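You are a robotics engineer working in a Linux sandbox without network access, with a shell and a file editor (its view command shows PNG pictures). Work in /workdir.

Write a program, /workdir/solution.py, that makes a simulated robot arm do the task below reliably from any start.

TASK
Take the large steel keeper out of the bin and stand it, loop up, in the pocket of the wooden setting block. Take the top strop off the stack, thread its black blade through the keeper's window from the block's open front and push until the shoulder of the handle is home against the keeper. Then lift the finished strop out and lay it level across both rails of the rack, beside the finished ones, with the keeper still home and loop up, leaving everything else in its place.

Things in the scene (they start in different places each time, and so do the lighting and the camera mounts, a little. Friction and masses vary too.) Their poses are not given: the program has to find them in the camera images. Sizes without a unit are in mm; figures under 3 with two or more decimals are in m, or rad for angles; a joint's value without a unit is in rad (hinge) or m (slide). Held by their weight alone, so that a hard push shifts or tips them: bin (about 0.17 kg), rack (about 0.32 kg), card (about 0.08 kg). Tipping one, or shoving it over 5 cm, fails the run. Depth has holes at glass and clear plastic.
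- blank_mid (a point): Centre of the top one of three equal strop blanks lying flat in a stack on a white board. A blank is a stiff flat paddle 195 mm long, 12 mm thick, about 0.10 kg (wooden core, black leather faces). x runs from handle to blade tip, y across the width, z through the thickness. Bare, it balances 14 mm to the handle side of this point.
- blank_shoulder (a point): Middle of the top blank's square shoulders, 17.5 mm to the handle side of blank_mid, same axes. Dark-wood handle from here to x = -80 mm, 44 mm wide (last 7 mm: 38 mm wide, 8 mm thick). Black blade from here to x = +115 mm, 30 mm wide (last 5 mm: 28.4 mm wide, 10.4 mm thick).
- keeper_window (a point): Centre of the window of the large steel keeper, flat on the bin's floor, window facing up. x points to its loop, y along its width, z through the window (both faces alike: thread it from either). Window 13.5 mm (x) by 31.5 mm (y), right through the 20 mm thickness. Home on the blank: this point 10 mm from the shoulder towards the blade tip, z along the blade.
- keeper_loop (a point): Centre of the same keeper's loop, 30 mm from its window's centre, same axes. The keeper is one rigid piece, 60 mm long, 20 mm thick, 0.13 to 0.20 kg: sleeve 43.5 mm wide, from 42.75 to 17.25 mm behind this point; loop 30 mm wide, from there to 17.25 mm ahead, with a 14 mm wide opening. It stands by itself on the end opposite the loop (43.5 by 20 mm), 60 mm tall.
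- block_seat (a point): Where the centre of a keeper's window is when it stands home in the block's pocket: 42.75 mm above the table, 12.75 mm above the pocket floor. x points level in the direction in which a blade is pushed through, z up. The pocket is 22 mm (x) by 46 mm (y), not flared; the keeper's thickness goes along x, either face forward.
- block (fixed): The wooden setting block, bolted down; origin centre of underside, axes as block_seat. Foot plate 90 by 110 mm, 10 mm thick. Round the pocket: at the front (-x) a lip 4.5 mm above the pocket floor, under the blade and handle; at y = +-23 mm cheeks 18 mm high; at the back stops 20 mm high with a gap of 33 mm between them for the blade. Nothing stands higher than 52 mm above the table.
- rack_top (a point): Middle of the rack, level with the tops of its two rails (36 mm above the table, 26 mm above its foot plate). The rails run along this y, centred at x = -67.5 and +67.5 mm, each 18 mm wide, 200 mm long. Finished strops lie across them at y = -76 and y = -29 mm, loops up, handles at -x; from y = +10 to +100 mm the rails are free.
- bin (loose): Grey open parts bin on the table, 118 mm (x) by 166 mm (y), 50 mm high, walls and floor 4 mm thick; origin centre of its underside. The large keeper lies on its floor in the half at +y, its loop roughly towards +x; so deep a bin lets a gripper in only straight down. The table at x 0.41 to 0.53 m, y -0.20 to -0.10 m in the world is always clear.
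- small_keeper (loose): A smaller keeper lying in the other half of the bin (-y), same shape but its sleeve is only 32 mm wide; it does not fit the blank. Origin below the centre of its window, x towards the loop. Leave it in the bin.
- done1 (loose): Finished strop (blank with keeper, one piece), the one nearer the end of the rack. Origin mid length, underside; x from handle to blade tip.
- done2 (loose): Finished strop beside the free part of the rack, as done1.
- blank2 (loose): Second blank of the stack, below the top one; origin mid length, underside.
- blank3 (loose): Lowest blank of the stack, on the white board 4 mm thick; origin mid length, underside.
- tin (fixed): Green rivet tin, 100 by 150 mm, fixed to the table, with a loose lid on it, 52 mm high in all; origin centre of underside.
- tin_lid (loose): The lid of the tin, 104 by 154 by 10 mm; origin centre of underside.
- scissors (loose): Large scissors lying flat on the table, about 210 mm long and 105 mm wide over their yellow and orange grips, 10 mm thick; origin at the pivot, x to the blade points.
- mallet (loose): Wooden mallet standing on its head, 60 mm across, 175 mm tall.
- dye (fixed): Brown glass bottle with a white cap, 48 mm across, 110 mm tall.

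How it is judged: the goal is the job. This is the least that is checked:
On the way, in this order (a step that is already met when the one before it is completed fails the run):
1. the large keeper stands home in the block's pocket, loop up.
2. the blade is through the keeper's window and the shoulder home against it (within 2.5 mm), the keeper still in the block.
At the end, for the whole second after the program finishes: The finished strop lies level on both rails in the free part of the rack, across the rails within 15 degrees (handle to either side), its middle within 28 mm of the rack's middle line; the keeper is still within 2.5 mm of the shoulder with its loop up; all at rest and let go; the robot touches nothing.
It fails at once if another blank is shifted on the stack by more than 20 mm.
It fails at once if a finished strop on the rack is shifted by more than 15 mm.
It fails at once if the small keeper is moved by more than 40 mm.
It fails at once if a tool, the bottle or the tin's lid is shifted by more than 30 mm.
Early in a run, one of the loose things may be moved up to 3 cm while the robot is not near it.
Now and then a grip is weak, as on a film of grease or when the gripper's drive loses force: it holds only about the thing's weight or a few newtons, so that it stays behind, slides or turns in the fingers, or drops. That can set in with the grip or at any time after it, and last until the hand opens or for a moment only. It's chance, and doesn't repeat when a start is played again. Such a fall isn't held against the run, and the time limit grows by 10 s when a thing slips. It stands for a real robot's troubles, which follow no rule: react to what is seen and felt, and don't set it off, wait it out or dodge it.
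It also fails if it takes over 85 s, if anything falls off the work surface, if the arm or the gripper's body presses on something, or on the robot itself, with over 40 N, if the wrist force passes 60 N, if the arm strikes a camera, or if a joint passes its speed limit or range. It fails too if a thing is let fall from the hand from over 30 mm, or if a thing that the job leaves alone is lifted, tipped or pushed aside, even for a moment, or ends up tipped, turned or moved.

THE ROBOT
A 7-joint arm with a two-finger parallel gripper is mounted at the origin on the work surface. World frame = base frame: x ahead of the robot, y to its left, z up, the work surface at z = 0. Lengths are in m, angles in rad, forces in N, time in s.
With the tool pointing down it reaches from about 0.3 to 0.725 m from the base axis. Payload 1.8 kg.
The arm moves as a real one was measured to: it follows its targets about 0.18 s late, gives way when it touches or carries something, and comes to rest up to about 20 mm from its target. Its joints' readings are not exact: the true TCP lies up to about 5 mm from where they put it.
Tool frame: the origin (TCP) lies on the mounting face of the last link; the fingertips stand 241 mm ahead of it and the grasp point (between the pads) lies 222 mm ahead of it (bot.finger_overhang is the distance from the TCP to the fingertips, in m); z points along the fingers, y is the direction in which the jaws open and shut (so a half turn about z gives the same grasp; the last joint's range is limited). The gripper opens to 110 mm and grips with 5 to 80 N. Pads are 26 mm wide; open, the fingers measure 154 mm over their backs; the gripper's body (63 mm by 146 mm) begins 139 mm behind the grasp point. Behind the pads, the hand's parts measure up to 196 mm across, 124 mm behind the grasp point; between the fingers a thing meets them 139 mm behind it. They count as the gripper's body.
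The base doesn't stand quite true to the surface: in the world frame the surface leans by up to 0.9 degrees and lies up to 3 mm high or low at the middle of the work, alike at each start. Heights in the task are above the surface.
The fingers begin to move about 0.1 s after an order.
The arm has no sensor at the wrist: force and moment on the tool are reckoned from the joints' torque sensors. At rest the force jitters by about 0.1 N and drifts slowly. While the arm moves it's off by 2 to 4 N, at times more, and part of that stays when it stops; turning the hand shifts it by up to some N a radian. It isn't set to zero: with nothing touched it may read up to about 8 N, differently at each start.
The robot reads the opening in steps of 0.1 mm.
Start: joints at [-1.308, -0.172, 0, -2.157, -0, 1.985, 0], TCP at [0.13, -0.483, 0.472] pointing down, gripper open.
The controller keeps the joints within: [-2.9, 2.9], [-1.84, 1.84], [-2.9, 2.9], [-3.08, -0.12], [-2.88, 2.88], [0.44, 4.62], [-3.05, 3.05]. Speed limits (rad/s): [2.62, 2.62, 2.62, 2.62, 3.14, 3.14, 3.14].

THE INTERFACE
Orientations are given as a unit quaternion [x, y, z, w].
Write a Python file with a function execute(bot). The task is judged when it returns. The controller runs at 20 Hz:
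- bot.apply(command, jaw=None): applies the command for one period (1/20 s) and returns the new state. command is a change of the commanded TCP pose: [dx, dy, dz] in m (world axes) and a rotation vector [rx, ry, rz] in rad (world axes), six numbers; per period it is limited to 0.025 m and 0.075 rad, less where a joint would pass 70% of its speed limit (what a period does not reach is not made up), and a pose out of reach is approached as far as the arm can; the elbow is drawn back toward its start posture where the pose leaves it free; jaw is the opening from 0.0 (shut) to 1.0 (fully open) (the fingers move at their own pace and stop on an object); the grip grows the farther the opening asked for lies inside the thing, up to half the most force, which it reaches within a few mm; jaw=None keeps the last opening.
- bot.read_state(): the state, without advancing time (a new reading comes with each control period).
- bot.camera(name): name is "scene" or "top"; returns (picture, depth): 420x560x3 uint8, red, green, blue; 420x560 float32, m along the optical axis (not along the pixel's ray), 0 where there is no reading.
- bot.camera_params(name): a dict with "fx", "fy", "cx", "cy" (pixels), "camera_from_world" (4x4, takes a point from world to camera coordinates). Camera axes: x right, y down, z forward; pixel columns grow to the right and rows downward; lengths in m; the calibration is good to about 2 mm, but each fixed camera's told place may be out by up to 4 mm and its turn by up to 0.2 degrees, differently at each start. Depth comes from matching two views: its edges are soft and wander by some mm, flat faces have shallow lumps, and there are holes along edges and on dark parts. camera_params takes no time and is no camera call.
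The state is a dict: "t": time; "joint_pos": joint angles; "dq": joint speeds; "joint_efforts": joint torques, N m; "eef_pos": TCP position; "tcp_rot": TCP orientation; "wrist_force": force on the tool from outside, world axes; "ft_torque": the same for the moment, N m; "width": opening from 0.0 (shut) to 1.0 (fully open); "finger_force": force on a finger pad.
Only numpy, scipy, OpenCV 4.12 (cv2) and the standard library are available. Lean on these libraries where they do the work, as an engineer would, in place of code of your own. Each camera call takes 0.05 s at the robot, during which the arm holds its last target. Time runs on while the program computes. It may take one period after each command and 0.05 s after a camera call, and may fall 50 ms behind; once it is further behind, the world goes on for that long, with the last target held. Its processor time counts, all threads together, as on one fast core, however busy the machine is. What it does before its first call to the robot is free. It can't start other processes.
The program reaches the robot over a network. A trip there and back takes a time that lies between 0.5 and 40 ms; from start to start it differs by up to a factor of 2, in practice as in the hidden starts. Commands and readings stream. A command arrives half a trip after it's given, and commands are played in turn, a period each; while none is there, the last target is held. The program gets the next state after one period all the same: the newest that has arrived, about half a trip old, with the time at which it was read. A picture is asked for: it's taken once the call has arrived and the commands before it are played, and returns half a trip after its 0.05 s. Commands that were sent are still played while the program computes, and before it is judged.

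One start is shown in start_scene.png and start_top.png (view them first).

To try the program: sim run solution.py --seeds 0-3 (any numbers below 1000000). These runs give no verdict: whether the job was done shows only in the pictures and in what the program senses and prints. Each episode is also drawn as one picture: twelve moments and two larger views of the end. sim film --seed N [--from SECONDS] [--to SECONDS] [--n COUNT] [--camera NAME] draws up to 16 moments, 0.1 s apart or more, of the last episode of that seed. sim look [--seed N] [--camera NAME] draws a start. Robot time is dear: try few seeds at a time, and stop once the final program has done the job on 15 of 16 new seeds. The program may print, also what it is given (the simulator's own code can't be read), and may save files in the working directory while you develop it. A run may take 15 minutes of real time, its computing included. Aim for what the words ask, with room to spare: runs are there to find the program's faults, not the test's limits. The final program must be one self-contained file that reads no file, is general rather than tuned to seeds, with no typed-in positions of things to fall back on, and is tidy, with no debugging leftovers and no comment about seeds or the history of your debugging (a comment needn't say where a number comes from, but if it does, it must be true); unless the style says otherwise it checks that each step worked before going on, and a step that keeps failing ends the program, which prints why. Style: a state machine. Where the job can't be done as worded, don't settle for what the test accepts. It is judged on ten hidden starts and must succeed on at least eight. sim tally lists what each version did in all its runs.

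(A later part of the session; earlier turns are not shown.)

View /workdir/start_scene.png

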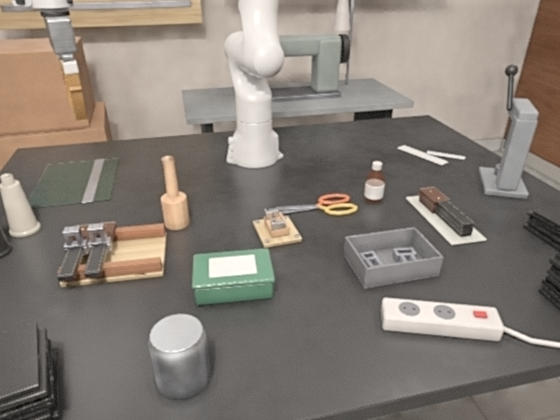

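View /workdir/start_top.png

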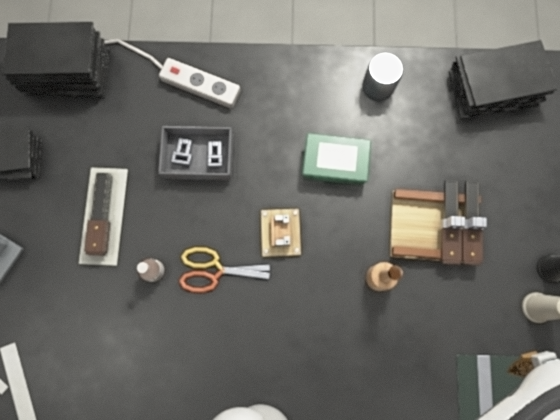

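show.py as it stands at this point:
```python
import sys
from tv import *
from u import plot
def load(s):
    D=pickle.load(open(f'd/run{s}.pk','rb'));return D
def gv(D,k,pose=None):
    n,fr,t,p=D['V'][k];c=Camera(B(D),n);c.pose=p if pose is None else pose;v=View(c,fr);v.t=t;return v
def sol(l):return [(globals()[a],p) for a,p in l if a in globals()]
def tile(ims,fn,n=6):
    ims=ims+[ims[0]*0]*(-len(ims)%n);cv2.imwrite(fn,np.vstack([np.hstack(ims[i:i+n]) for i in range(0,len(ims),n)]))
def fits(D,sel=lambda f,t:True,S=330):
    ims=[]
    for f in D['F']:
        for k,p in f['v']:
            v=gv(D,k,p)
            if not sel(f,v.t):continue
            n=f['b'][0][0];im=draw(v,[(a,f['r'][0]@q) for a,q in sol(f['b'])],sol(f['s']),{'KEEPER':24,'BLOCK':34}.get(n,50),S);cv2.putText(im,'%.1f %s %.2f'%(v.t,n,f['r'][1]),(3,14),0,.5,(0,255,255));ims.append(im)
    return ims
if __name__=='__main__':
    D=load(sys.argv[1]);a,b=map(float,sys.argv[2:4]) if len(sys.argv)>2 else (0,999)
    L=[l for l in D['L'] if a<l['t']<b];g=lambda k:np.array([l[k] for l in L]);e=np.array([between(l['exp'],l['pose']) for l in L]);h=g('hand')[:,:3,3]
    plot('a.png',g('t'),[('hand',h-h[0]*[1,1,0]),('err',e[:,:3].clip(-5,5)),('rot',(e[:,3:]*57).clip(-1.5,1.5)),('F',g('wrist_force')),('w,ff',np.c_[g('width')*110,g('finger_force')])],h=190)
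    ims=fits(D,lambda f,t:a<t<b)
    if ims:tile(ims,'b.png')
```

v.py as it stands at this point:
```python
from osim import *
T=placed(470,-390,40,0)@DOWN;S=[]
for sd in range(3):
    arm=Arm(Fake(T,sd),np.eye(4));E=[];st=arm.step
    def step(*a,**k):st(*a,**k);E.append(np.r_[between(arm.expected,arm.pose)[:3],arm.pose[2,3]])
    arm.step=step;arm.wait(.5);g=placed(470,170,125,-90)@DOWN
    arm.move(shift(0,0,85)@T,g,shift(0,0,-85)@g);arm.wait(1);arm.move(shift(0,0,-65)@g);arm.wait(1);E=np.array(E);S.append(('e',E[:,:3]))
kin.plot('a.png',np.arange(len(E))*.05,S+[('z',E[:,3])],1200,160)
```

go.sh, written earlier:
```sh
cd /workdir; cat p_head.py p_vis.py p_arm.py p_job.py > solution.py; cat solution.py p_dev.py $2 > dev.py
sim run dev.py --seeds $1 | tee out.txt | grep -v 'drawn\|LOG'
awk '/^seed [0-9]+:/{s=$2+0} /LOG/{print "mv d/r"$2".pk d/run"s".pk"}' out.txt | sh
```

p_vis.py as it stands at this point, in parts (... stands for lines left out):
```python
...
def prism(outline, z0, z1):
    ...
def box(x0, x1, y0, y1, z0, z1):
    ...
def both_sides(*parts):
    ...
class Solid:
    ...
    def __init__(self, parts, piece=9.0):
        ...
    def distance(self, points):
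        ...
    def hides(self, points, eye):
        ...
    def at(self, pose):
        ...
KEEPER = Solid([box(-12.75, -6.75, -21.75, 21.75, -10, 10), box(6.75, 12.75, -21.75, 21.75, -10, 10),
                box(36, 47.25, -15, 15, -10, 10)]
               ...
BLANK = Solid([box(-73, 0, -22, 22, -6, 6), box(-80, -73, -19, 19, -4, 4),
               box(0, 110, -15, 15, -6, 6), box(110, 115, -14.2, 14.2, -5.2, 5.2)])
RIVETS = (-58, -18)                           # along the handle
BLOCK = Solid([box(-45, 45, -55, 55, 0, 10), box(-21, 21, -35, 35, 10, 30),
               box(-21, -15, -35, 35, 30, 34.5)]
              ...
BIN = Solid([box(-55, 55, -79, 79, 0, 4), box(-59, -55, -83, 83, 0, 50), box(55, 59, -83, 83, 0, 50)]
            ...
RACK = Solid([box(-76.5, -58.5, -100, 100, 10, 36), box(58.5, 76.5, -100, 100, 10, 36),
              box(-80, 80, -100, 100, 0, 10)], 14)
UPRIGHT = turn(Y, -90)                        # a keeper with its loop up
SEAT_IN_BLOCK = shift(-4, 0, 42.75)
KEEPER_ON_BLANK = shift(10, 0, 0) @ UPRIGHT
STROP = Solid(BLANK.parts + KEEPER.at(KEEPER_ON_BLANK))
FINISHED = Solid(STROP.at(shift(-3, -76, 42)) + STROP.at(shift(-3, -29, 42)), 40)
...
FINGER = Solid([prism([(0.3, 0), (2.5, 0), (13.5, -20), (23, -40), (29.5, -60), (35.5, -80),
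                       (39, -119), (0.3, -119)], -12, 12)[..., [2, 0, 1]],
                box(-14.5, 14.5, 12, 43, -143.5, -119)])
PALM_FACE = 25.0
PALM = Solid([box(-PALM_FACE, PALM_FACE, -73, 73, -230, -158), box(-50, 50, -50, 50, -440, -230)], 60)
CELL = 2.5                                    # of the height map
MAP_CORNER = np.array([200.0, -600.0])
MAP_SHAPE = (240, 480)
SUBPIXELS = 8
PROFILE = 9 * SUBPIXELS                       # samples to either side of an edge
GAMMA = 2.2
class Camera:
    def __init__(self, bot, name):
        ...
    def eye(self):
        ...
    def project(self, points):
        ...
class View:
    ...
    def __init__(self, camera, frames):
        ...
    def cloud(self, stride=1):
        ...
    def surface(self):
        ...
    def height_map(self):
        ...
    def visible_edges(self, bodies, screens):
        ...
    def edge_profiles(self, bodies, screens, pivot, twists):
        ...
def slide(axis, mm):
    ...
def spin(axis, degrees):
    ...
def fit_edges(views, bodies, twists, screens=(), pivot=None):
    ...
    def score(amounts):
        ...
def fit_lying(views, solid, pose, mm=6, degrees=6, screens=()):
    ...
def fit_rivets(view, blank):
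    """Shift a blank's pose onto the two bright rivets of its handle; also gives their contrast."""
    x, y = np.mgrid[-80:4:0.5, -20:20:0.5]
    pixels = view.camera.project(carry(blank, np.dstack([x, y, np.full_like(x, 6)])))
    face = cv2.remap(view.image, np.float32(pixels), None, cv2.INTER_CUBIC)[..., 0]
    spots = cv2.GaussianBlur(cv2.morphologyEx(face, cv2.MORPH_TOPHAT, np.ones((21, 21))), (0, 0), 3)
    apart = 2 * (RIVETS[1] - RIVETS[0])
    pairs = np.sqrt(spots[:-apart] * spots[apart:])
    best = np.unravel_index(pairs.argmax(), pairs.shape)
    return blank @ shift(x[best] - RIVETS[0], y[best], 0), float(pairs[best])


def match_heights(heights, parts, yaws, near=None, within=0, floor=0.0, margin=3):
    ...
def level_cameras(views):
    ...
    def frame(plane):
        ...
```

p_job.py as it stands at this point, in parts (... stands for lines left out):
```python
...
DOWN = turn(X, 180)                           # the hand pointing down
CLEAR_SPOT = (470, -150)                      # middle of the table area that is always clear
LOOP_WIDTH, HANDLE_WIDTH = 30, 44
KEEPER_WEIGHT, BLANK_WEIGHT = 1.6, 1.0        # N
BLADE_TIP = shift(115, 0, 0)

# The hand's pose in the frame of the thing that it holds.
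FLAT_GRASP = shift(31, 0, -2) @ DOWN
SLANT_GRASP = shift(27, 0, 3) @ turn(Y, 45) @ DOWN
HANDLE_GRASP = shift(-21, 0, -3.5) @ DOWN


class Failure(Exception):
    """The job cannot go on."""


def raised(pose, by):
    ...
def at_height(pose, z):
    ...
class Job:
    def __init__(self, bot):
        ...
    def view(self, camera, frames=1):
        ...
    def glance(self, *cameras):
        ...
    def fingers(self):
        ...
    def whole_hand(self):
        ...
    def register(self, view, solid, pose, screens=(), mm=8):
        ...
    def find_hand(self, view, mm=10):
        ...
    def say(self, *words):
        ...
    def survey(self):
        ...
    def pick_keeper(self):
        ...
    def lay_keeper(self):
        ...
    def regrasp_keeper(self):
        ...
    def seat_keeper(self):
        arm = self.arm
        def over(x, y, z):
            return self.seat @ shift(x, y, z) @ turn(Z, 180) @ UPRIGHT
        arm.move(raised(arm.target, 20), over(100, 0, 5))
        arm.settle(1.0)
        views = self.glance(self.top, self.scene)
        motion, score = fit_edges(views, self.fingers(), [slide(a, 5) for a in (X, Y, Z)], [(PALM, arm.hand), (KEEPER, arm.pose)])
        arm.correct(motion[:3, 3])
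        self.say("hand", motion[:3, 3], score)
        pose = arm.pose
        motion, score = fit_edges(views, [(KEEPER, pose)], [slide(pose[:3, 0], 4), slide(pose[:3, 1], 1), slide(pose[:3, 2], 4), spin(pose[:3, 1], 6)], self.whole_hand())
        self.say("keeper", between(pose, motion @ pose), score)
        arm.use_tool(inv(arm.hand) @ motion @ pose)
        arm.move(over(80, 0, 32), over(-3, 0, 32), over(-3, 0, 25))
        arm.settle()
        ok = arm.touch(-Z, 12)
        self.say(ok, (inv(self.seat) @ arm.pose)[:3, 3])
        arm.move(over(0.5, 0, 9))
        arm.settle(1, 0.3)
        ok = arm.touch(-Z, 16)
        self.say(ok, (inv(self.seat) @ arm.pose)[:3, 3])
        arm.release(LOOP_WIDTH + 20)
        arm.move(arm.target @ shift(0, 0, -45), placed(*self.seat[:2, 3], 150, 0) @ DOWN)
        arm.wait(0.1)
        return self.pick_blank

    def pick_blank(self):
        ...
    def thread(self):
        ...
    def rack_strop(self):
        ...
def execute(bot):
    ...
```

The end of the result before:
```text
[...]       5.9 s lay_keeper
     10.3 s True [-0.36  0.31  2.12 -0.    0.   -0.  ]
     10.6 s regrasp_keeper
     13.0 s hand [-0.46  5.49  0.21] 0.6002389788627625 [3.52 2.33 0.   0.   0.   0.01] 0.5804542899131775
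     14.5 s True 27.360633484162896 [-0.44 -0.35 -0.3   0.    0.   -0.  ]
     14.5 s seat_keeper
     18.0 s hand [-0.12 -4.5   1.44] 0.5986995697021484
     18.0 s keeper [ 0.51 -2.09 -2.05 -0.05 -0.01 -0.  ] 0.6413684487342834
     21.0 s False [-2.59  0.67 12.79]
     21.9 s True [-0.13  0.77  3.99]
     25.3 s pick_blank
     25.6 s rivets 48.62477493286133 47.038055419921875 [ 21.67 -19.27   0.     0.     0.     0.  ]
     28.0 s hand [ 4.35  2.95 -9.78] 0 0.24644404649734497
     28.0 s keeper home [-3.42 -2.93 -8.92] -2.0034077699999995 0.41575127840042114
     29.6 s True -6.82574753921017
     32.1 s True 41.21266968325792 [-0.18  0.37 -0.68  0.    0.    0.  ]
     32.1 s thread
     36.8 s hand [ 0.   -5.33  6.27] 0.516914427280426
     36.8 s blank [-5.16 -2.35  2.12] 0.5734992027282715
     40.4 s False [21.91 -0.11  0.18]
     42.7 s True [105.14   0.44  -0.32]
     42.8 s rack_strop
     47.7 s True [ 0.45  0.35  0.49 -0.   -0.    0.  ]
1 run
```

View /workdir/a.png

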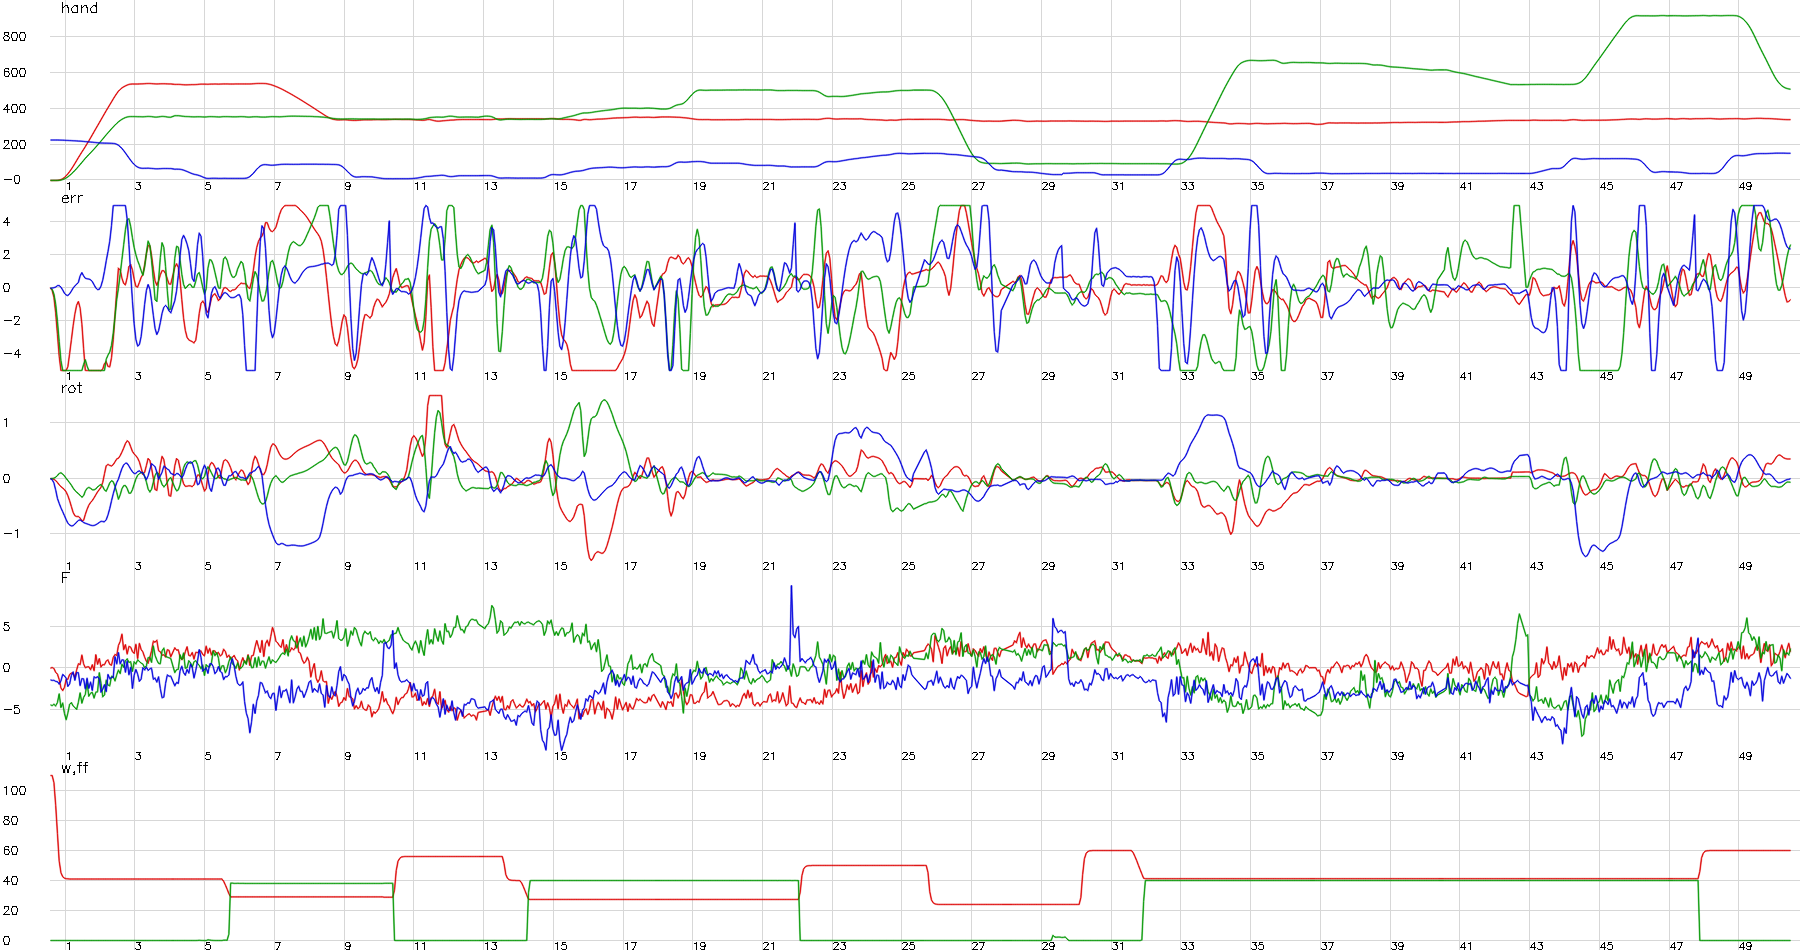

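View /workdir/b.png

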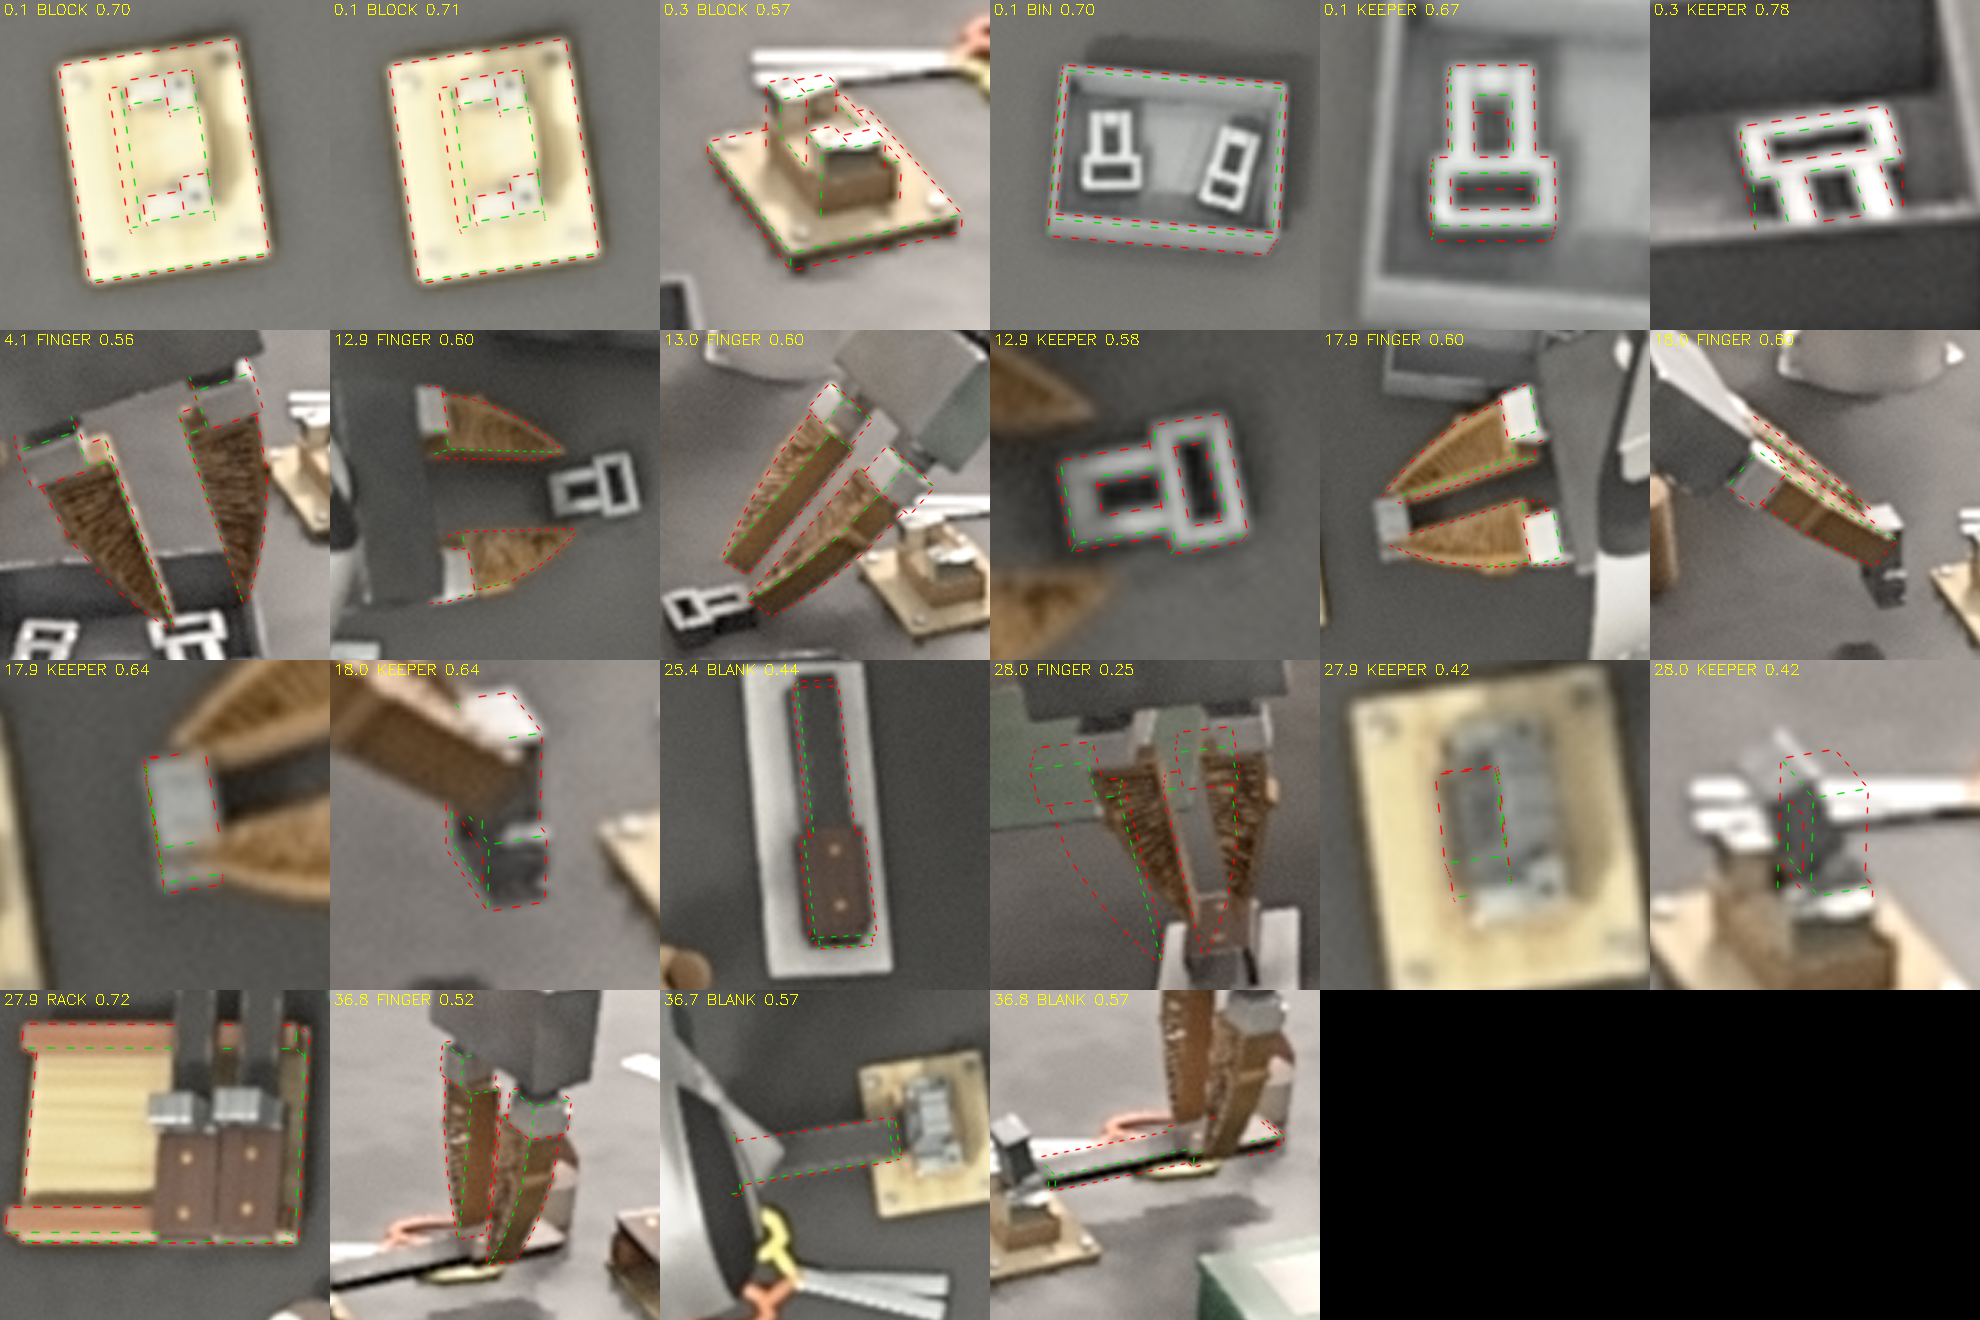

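```bash
cd /workdir; python3 - <<'E'
s=open('p_vis.py').read()
s=s.replace("    best = np.unravel_index(pairs.argmax()","    pairs *= ((abs(x - RIVETS[0]) < 14) & (abs(y) < 10))[:-apart]\n    best = np.unravel_index(pairs.argmax()")
open('p_vis.py','w').write(s)
s=open('p_job.py').read()
a=s.index("        arm.move(over(80");b=s.index("        arm.release(LOOP_WIDTH + 20)")
s=s[:a]+'''        arm.move(over(80, 0, 34), over(-3, 0, 34), over(-3, 0, 26))
        for side in (0, 1.5, -1.5, 3, -3):
            arm.move(over(-3, side, 25))
            arm.settle(0.6)
            ok = arm.touch(-Z, 13)
            self.say(ok, (inv(self.seat) @ arm.pose)[:3, 3])
            if not ok:
                break
        for back in (1, 2.5, 4):
            arm.move(over(back, side, 9))
            arm.settle(0.8, 0.4)
            ok = arm.touch(-Z, 16)
            self.say(ok, (inv(self.seat) @ arm.pose)[:3, 3])
            if (inv(self.seat) @ arm.pose)[2, 3] < 2.5:
                break
'''+s[b:]
s=s.replace("HANDLE_GRASP = shift(-21","HANDLE_GRASP = shift(-19")
open('p_job.py','w').write(s)
E
sh go.sh 2-7
```

```text
seed 2: ran (54.98 s, 0.57 s of it while the program computed)
  peaks (forces smoothed over 0.04 s; joint_speed as a share of its limit): {'wrist_N': 5.48, 'joint_speed': 0.53}
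  printed:
      0.0 s survey
      0.5 s pick_keeper
      0.5 s roll 16 3.808391767101824
      4.7 s hand [ 2.22  3.57 -0.02] 1.9876746544119657 0.45799359679222107
      6.5 s True 29.306787330316745 38.570653991773725 [-0.37 -1.    0.01 -0.   -0.    0.  ]
      6.5 s lay_keeper
     10.6 s True [-0.66  1.24  4.21  0.    0.    0.  ]
     10.9 s regrasp_keeper
     13.3 s hand [ 1.67  1.7  -0.44] 0.5857278108596802 [ 3.68 -2.39  0.    0.    0.    0.  ] 0.5683276653289795
     14.7 s True 27.475113122171948 [ 0.16  0.25 -0.07  0.   -0.    0.  ]
     14.7 s seat_keeper
     18.3 s hand [-1.13 -2.44  1.74] 0.5840716361999512
     18.3 s keeper [-0.13 -4.   -3.45 -0.06  0.01 -0.  ] 0.6003313064575195
     21.2 s False [-2.8   0.14 12.06]
     22.7 s True [ 0.56  0.65 -0.01]
     25.9 s pick_blank
     26.1 s rivets 55.61534881591797 54.4171142578125 [-1.99  0.23  0.    0.    0.    0.  ]
     28.4 s hand [ 1.12  1.77 -2.83] -1.4268916100213955 0.4547983705997467
     28.4 s keeper home [-1.13  1.07  1.92] 1.8845840999999997 0.5217481255531311
     29.4 s True 2.1877055279473723
     32.0 s True 41.21266968325792 [-0.41  0.13 -0.66  0.    0.   -0.  ]
     32.0 s thread
     36.8 s hand [ 0.   -3.    6.22] 0.5175604820251465
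     36.8 s blank [-1.99 -5.99  1.89] 0.5473393797874451
     39.1 s True [1.17 0.42 0.29]
     40.3 s True [ 1.25  0.44 -0.25]
     43.1 s False [19.57  0.51  0.74]
     45.7 s False [111.37   0.76   0.94]
     45.8 s rack_strop
     50.6 s True [ 1.82 -0.47  1.26 -0.   -0.01 -0.  ]
seed 3: ran (53.34 s, 0.51 s of it while the program computed)
  peaks (forces smoothed over 0.04 s; joint_speed as a share of its limit): {'wrist_N': 7.04, 'joint_speed': 0.55}
  printed:
      0.0 s survey
      0.5 s pick_keeper
      0.5 s roll 8 3.460095455636406
      4.0 s hand [-0.38  1.71  0.97] 1.6544417717230444 0.6042938232421875
      5.9 s True 28.390950226244343 39.11661178339273 [ 0.06 -1.82  0.61 -0.    0.   -0.  ]
      5.9 s lay_keeper
     10.2 s True [-0.15  0.28 -0.17 -0.    0.   -0.  ]
     10.6 s regrasp_keeper
     12.9 s hand [ 0.93  0.18 -0.23] 0.5191928148269653 [ 2.67 -2.4   0.    0.    0.    0.  ] 0.6334922313690186
     14.4 s True 27.475113122171948 [-0.41  0.07 -0.88  0.    0.   -0.  ]
     14.4 s seat_keeper
     17.4 s hand [ 1.93 -2.16  0.25] 0.6457771062850952
     17.4 s keeper [ 0.59 -4.22 -2.31 -0.05 -0.    0.  ] 0.5298371911048889
     20.8 s False [-2.31  1.1  11.95]
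     22.2 s True [0.31 1.07 0.95]
     25.5 s pick_blank
     25.7 s rivets 44.747596740722656 34.19646072387695 [-1.   -0.03  0.    0.    0.    0.  ]
     28.1 s hand [-0.33  2.06 -0.07] 0.4331716941261801 0.6686019897460938
     28.1 s keeper home [-0.89  2.48  1.91] -2.4913440300000005 0.5489915013313293
     29.0 s True 1.9808754429651003
     31.6 s True 41.21266968325792 [-0.09  0.41 -0.62  0.    0.    0.  ]
     31.6 s thread
     36.4 s hand [ 0.   -3.81  2.06] 0.6040081977844238
     36.4 s blank [-2.12 -0.4  -0.78] 0.39884844422340393
     38.6 s True [-4.54  0.8  -0.17]
     41.6 s False [19.45  0.24 -0.86]
     43.8 s True [105.71   0.93  -1.18]
     43.9 s rack_strop
     48.9 s True [ 0.81  0.27  1.98 -0.   -0.01  0.  ]
seed 4: ran (8.22 s, 0.23 s of it while the program computed)
  peaks (forces smoothed over 0.04 s; joint_speed as a share of its limit): {'wrist_N': 2.8, 'joint_speed': 0.46}
  printed:
      0.0 s survey
      0.5 s pick_keeper
      0.5 s roll 4 4.330204394916763
      4.6 s hand [-0.28 -0.76 -0.26] 4.217612934013711 0.44084641337394714
      6.5 s True 28.848868778280544 7.500430870731756 [ 0.84 -1.73  0.68 -0.01 -0.   -0.  ]
      6.5 s lay_keeper
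    Traceback (most recent call last):
      File "/workdir/dev.py", line 861, in execute
        try:_ex(WRAP(bot) if 'WRAP' in globals() else bot)
            ~~~^^^^^^^^^^^^^^^^^^^^^^^^^^^^^^^^^^^^^^^^^^^
      File "/workdir/dev.py", line 844, in execute
        state = state()
      File "/workdir/dev.py", line 692, in lay_keeper
        arm.move(at_height(arm.target, 90), at_height(spot, 90), raised(spot, 12))
        ~~~~~~~~^^^^^^^^^^^^^^^^^^^^^^^^^^^^^^^^^^^^^^^^^^^^^^^^^^^^^^^^^^^^^^^^^^
      File "/workdir/dev.py", line 535, in move
        self.step(pose)
        ~~~~~~~~~^^^^^^
      File "/workdir/dev.py", line 850, in step
        try:_step(s,*a,**k)
            ~~~~~^^^^^^^^^^
      File "/workdir/dev.py", line 504, in step
        raise GripLost
    program.GripLost
seed 5: ran (54.38 s, 0.63 s of it while the program computed)
  peaks (forces smoothed over 0.04 s; joint_speed as a share of its limit): {'wrist_N': 20.48, 'joint_speed': 0.55}
  printed:
      0.0 s survey
      0.5 s pick_keeper
      0.5 s roll 16 -4.693040164854324
      4.4 s hand [-1.51  3.32  2.81] 7.177708070190135 0.4581525921821594
      6.3 s False 16.48506787330317 9.859742029075278 [ 23.51   7.86 -31.43  -0.03  -0.02   0.03]
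      6.3 s lay_keeper
     10.3 s True [-21.39 -19.95  -8.28   0.     0.02  -0.03]
     10.7 s regrasp_keeper
     13.0 s hand [ 3.41 -1.23  2.81] 0.5466786623001099 [ 1.98 -0.26  0.    0.    0.   -0.17] 0.09940339624881744
     14.6 s False 16.25610859728507 [16.87 15.8   0.16  0.02  0.01  0.04]
     14.6 s seat_keeper
     18.2 s hand [-0.1  -2.9  -0.74] 0.5759442448616028
     18.2 s keeper [ 0.27 -6.53 -3.39 -0.06  0.01  0.  ] 0.23954114317893982
     21.8 s False [15.24 -6.63 12.31]
     23.5 s False [19.98 -6.98 -7.95]
     26.8 s pick_blank
     27.0 s rivets 108.06139373779297 64.187255859375 [-4.53 -0.    0.    0.    0.    0.  ]
     30.1 s hand [ 0.39 -0.58 -1.59] -0.8975747950003097 0.6654680371284485
     30.1 s keeper home [ 1.88 -0.36 -1.05] -0.8729100000000002 0.3016321659088135
     31.2 s True 1.0861331881697538
     33.7 s False 30.451583710407245 [10.16  7.81  2.63  0.01  0.    0.04]
     33.7 s thread
     38.4 s hand [ 0.   -1.39  3.5 ] 0.5858786702156067
     38.4 s blank [-6.61 -0.9  -1.21] 0.178806871175766
     41.5 s False [ 22.05 -14.93  -5.08]
     44.1 s False [117.03 -14.92  -5.08]
     44.2 s rack_strop
     50.1 s False [-19.61 -27.03  -9.84  -0.01   0.    -0.03]
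seed 6: ran (50.88 s, 0.62 s of it while the program computed)
  peaks (forces smoothed over 0.04 s; joint_speed as a share of its limit): {'wrist_N': 6.96, 'joint_speed': 0.54}
  printed:
      0.0 s survey
      0.5 s pick_keeper
      0.5 s roll 10 4.649615862942142
      4.6 s hand [-1.98 -1.4   1.57] 4.166046381410379 0.5397754907608032
      6.6 s True 28.619909502262445 38.807781835785136 [ 0.69 -1.76  1.2  -0.   -0.    0.  ]
      6.6 s lay_keeper
     10.7 s True [-0.14  0.65 -0.88  0.    0.   -0.  ]
     11.1 s regrasp_keeper
     13.4 s hand [ 1.43  3.47 -1.26] 0.5950909852981567 [3.94 0.63 0.   0.   0.   0.  ] 0.6782312989234924
     14.7 s False 25.64343891402715 [ 0.2   0.06 -0.17  0.   -0.   -0.  ]
     14.7 s seat_keeper
     18.3 s hand [ 0.28 -3.76 -0.81] 0.6166185736656189
     18.3 s keeper [-0.26  1.34  0.49  0.05 -0.   -0.  ] 0.5840293765068054
     21.8 s False [-2.48  1.42 11.48]
     23.2 s True [-0.3   0.17 -0.19]
     26.4 s pick_blank
     26.7 s rivets 54.17364501953125 29.220457077026367 [-0.07  0.5   0.    0.    0.    0.  ]
     29.8 s hand [-1.37 -0.31  2.15] 0.17656141564151032 0.48410919308662415
     29.8 s keeper home [-1.99 -4.47 -2.86] -2.6160900000000002 0.48657429218292236
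     30.9 s True 1.56257549034774
     33.4 s False 39.495475113122176 [ 0.27 -0.68 -0.17 -0.   -0.   -0.  ]
     33.4 s thread
     38.3 s hand [0.   0.71 0.81] 0.5153664350509644
     38.3 s blank [-1.67 -3.    4.76] 0.46116456389427185
     39.9 s True [-15.16   0.46   0.77]
     41.8 s True [-15.2    0.5    0.03]
     42.9 s True [-15.19   0.47   0.8 ]
     44.7 s True [-15.31   1.32   0.48]
     46.0 s True [-15.21  -1.06   0.83]
     47.8 s True [-15.45   0.14  -0.94]
     49.3 s True [-14.98   0.17   2.63]
seed 7: ran (52.01 s, 0.57 s of it while the program computed)
  peaks (forces smoothed over 0.04 s; joint_speed as a share of its limit): {'wrist_N': 6.81, 'joint_speed': 0.55}
  printed:
      0.0 s survey
      0.5 s pick_keeper
      0.5 s roll 16 3.353466005104039
      4.6 s hand [-2.8  -2.1   2.21] 5.893296361565391 0.5740426182746887
      6.5 s True 29.306787330316745 38.34431336726993 [ 0.3  -1.17  0.14 -0.   -0.   -0.  ]
      6.5 s lay_keeper
     10.7 s True [-0.45  1.5   2.6   0.    0.    0.  ]
     11.1 s regrasp_keeper
     13.3 s hand [ 2.33  1.92 -1.09] 0.5613558292388916 [ 4.42 -1.61  0.    0.    0.    0.01] 0.607275664806366
     14.8 s True 27.360633484162896 [-0.19  0.42 -0.3   0.    0.    0.  ]
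     14.8 s seat_keeper
     18.3 s hand [-0.19 -3.22  0.43] 0.6077290773391724
     18.3 s keeper [-1.5   0.21  0.61  0.   -0.   -0.  ] 0.5434670448303223
     20.8 s True [-3.36  1.87 18.81]
     22.8 s False [-2.84  0.93 12.49]
     24.1 s True [0.42 1.16 1.05]
     27.3 s pick_blank
     27.6 s rivets 72.53803253173828 55.22463607788086 [ 4.53 -0.09  0.    0.    0.    0.  ]
     29.9 s hand [-0.96  2.17  1.25] 0.08150987680657686 0.6543401479721069
     29.9 s keeper home [-1.23 -3.17 -6.15] 2.370000000000001 0.49393168091773987
     31.0 s True 1.7004993221069071
     33.5 s True 41.21266968325792 [-0.19  0.41 -0.64  0.    0.    0.  ]
     33.5 s thread
     38.3 s hand [ 0.   -0.79 -0.58] 0.5088831782341003
     38.3 s blank [ 1.07  1.32 -1.31] 0.4045428931713104
     39.9 s True [-8.28  0.84  0.16]
     41.4 s True [-8.21  0.23 -0.62]
     43.1 s True [-8.61  1.47  0.65]
     44.9 s True [-8.21  0.71  0.68]
     46.8 s True [-8.28 -0.21 -0.22]
     48.7 s True [-8.34  0.2  -0.75]
     50.5 s True [-8.62  1.03  1.83]
6 run
```

```bash
cd /workdir; cat > v.py <<'E'
from show import *
ims=[]
for s in(2,3,6,7):
    D=load(s);ims+=fits(D,lambda f,t:(f['b'][0][0]=='KEEPER' and t>15) or (f['b'][0][0]=='BLANK' and t>32))
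ims+=fits(load(5),lambda f,t:t<6)[1:]
tile(ims,'c.png')
for l in load(4)['L'][-22:]:print('%.2f %.1f %.1f'%(l['t'],l['width']*110,l['finger_force']),l['hand'][:3,3])
for l in load(5)['L'][20:110:5]:print('%.2f'%l['t'],l['hand'][:3,3],between(l['exp'],l['pose'])[:3],l['joint_pos'],l['wrist_force'])
E
python3 v.py; python3 show.py 6
```

View /workdir/c.png

View /workdir/a.png

```text
5.86 41.0 0.0 [662.96 201.96  11.17]
5.91 41.0 0.0 [663.03 200.89  10.68]
5.96 41.0 0.0 [662.78 201.4   10.55]
6.01 41.0 0.0 [662.28 203.12  10.67]
6.06 41.0 0.0 [661.92 204.5   10.86]
6.11 39.5 0.0 [661.85 204.91  11.  ]
6.16 37.0 0.0 [662.04 204.38  11.05]
6.21 34.2 0.0 [662.38 203.17  10.99]
6.26 31.3 0.1 [662.67 202.03  10.88]
6.31 28.4 16.0 [662.85 201.47  10.91]
6.36 27.7 39.7 [662.74 201.91  10.96]
6.41 27.7 39.7 [662.4  203.02  11.01]
6.46 26.7 41.0 [662.16 203.93  11.09]
6.51 28.8 7.5 [662.17 204.26  11.33]
6.56 29.3 5.1 [662.3  203.98  11.44]
6.61 29.3 4.8 [662.57 203.24  11.53]
6.66 29.3 4.7 [662.89 202.53  11.76]
6.71 29.2 4.7 [663.38 202.22  12.62]
6.76 29.1 4.7 [663.74 202.85  14.78]
6.81 28.7 4.7 [663.57 203.82  18.8 ]
6.86 25.2 0.6 [663.22 204.48  25.11]
6.91 19.2 0.0 [662.92 204.79  33.69]
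1.57 [ 299.7  -372.55  216.21] [-7.56 -5.78  0.56] [-1.08 -0.16  0.15 -2.15  0.09  1.93 -0.22] [-3.27 -6.94 -0.48]
1.82 [ 377.13 -325.31  212.35] [-7.19 -8.18 -0.39] [-0.98 -0.06  0.21 -2.06  0.11  1.89 -0.31] [-1.82 -8.83 -1.47]
2.07 [ 455.31 -273.47  210.48] [-6.11 -6.    0.66] [-0.88  0.07  0.27 -1.91  0.11  1.85 -0.39] [-0.72 -8.1  -1.  ]
2.32 [ 531.75 -222.9   210.01] [-6.77 -5.09  3.1 ] [-0.77  0.25  0.32 -1.68  0.08  1.77 -0.47] [-0.6  -8.08 -1.13]
2.57 [ 599.93 -168.17  202.78] [-15.4    0.15  -1.13] [-0.63  0.49  0.35 -1.36  0.02  1.63 -0.55] [  0.56 -10.76   1.36]
2.82 [ 623.3  -116.2   153.59] [-57.61   9.88 -35.25] [-0.5   0.77  0.36 -1.05 -0.04  1.45 -0.62] [  2.   -10.37   0.17]
3.07 [ 688.62 -110.12  129.02] [-25.64  -5.53  -8.79] [-0.42  0.95  0.36 -0.8  -0.07  1.48 -0.68] [ 2.01 -8.35 -1.54]
3.32 [ 694.72 -126.19  120.66] [-25.96 -25.73  35.27] [-0.45  0.91  0.35 -0.89 -0.07  1.57 -0.71] [ -1.12 -11.8    3.45]
3.57 [ 691.3  -115.72   69.96] [-29.76 -15.5    0.68] [-0.42  0.93  0.32 -0.98 -0.06  1.66 -0.71] [ 0.82 -8.75 -1.18]
3.82 [ 696.2  -118.1    72.68] [-24.88 -17.9    4.63] [-0.41  0.94  0.29 -0.94 -0.04  1.64 -0.74] [ -0.12 -10.46  -1.8 ]
4.07 [ 698.72 -116.99   72.84] [-22.37 -16.79   4.84] [-0.4   0.96  0.27 -0.91 -0.02  1.63 -0.75] [ -0.66 -10.14  -0.53]
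4.32 [ 700.52 -116.9    70.6 ] [-20.56 -16.7    2.6 ] [-0.38  0.97  0.25 -0.88 -0.01  1.62 -0.77] [ -0.49 -10.4   -0.83]
4.64 [ 696.3  -114.11   67.22] [-18.86 -17.33   6.65] [-0.37  0.99  0.23 -0.85  0.01  1.62 -0.78] [-0.48 -9.76  1.64]
4.89 [ 699.79 -117.08   46.15] [-19.33 -18.01   3.17] [-0.36  1.05  0.21 -0.8   0.01  1.62 -0.79] [ -0.15 -10.16  -1.21]
5.14 [ 703.11 -117.05   42.81] [-17.83 -16.93  15.75] [-0.35  1.06  0.21 -0.78  0.02  1.62 -0.8 ] [  0.03 -10.29   9.37]
5.39 [ 703.06 -116.95   40.97] [-18.02 -16.75  27.07] [-0.35  1.06  0.2  -0.79  0.04  1.63 -0.81] [  0.69 -11.34  14.11]
5.64 [ 702.91 -116.94   40.43] [-18.17 -16.74  28.12] [-0.35  1.06  0.18 -0.79  0.05  1.63 -0.81] [  1.2  -13.5   16.65]
5.89 [ 702.87 -116.92   40.44] [-18.22 -16.72  28.2 ] [-0.35  1.06  0.18 -0.79  0.05  1.63 -0.82] [  1.85 -12.85  17.47]
```

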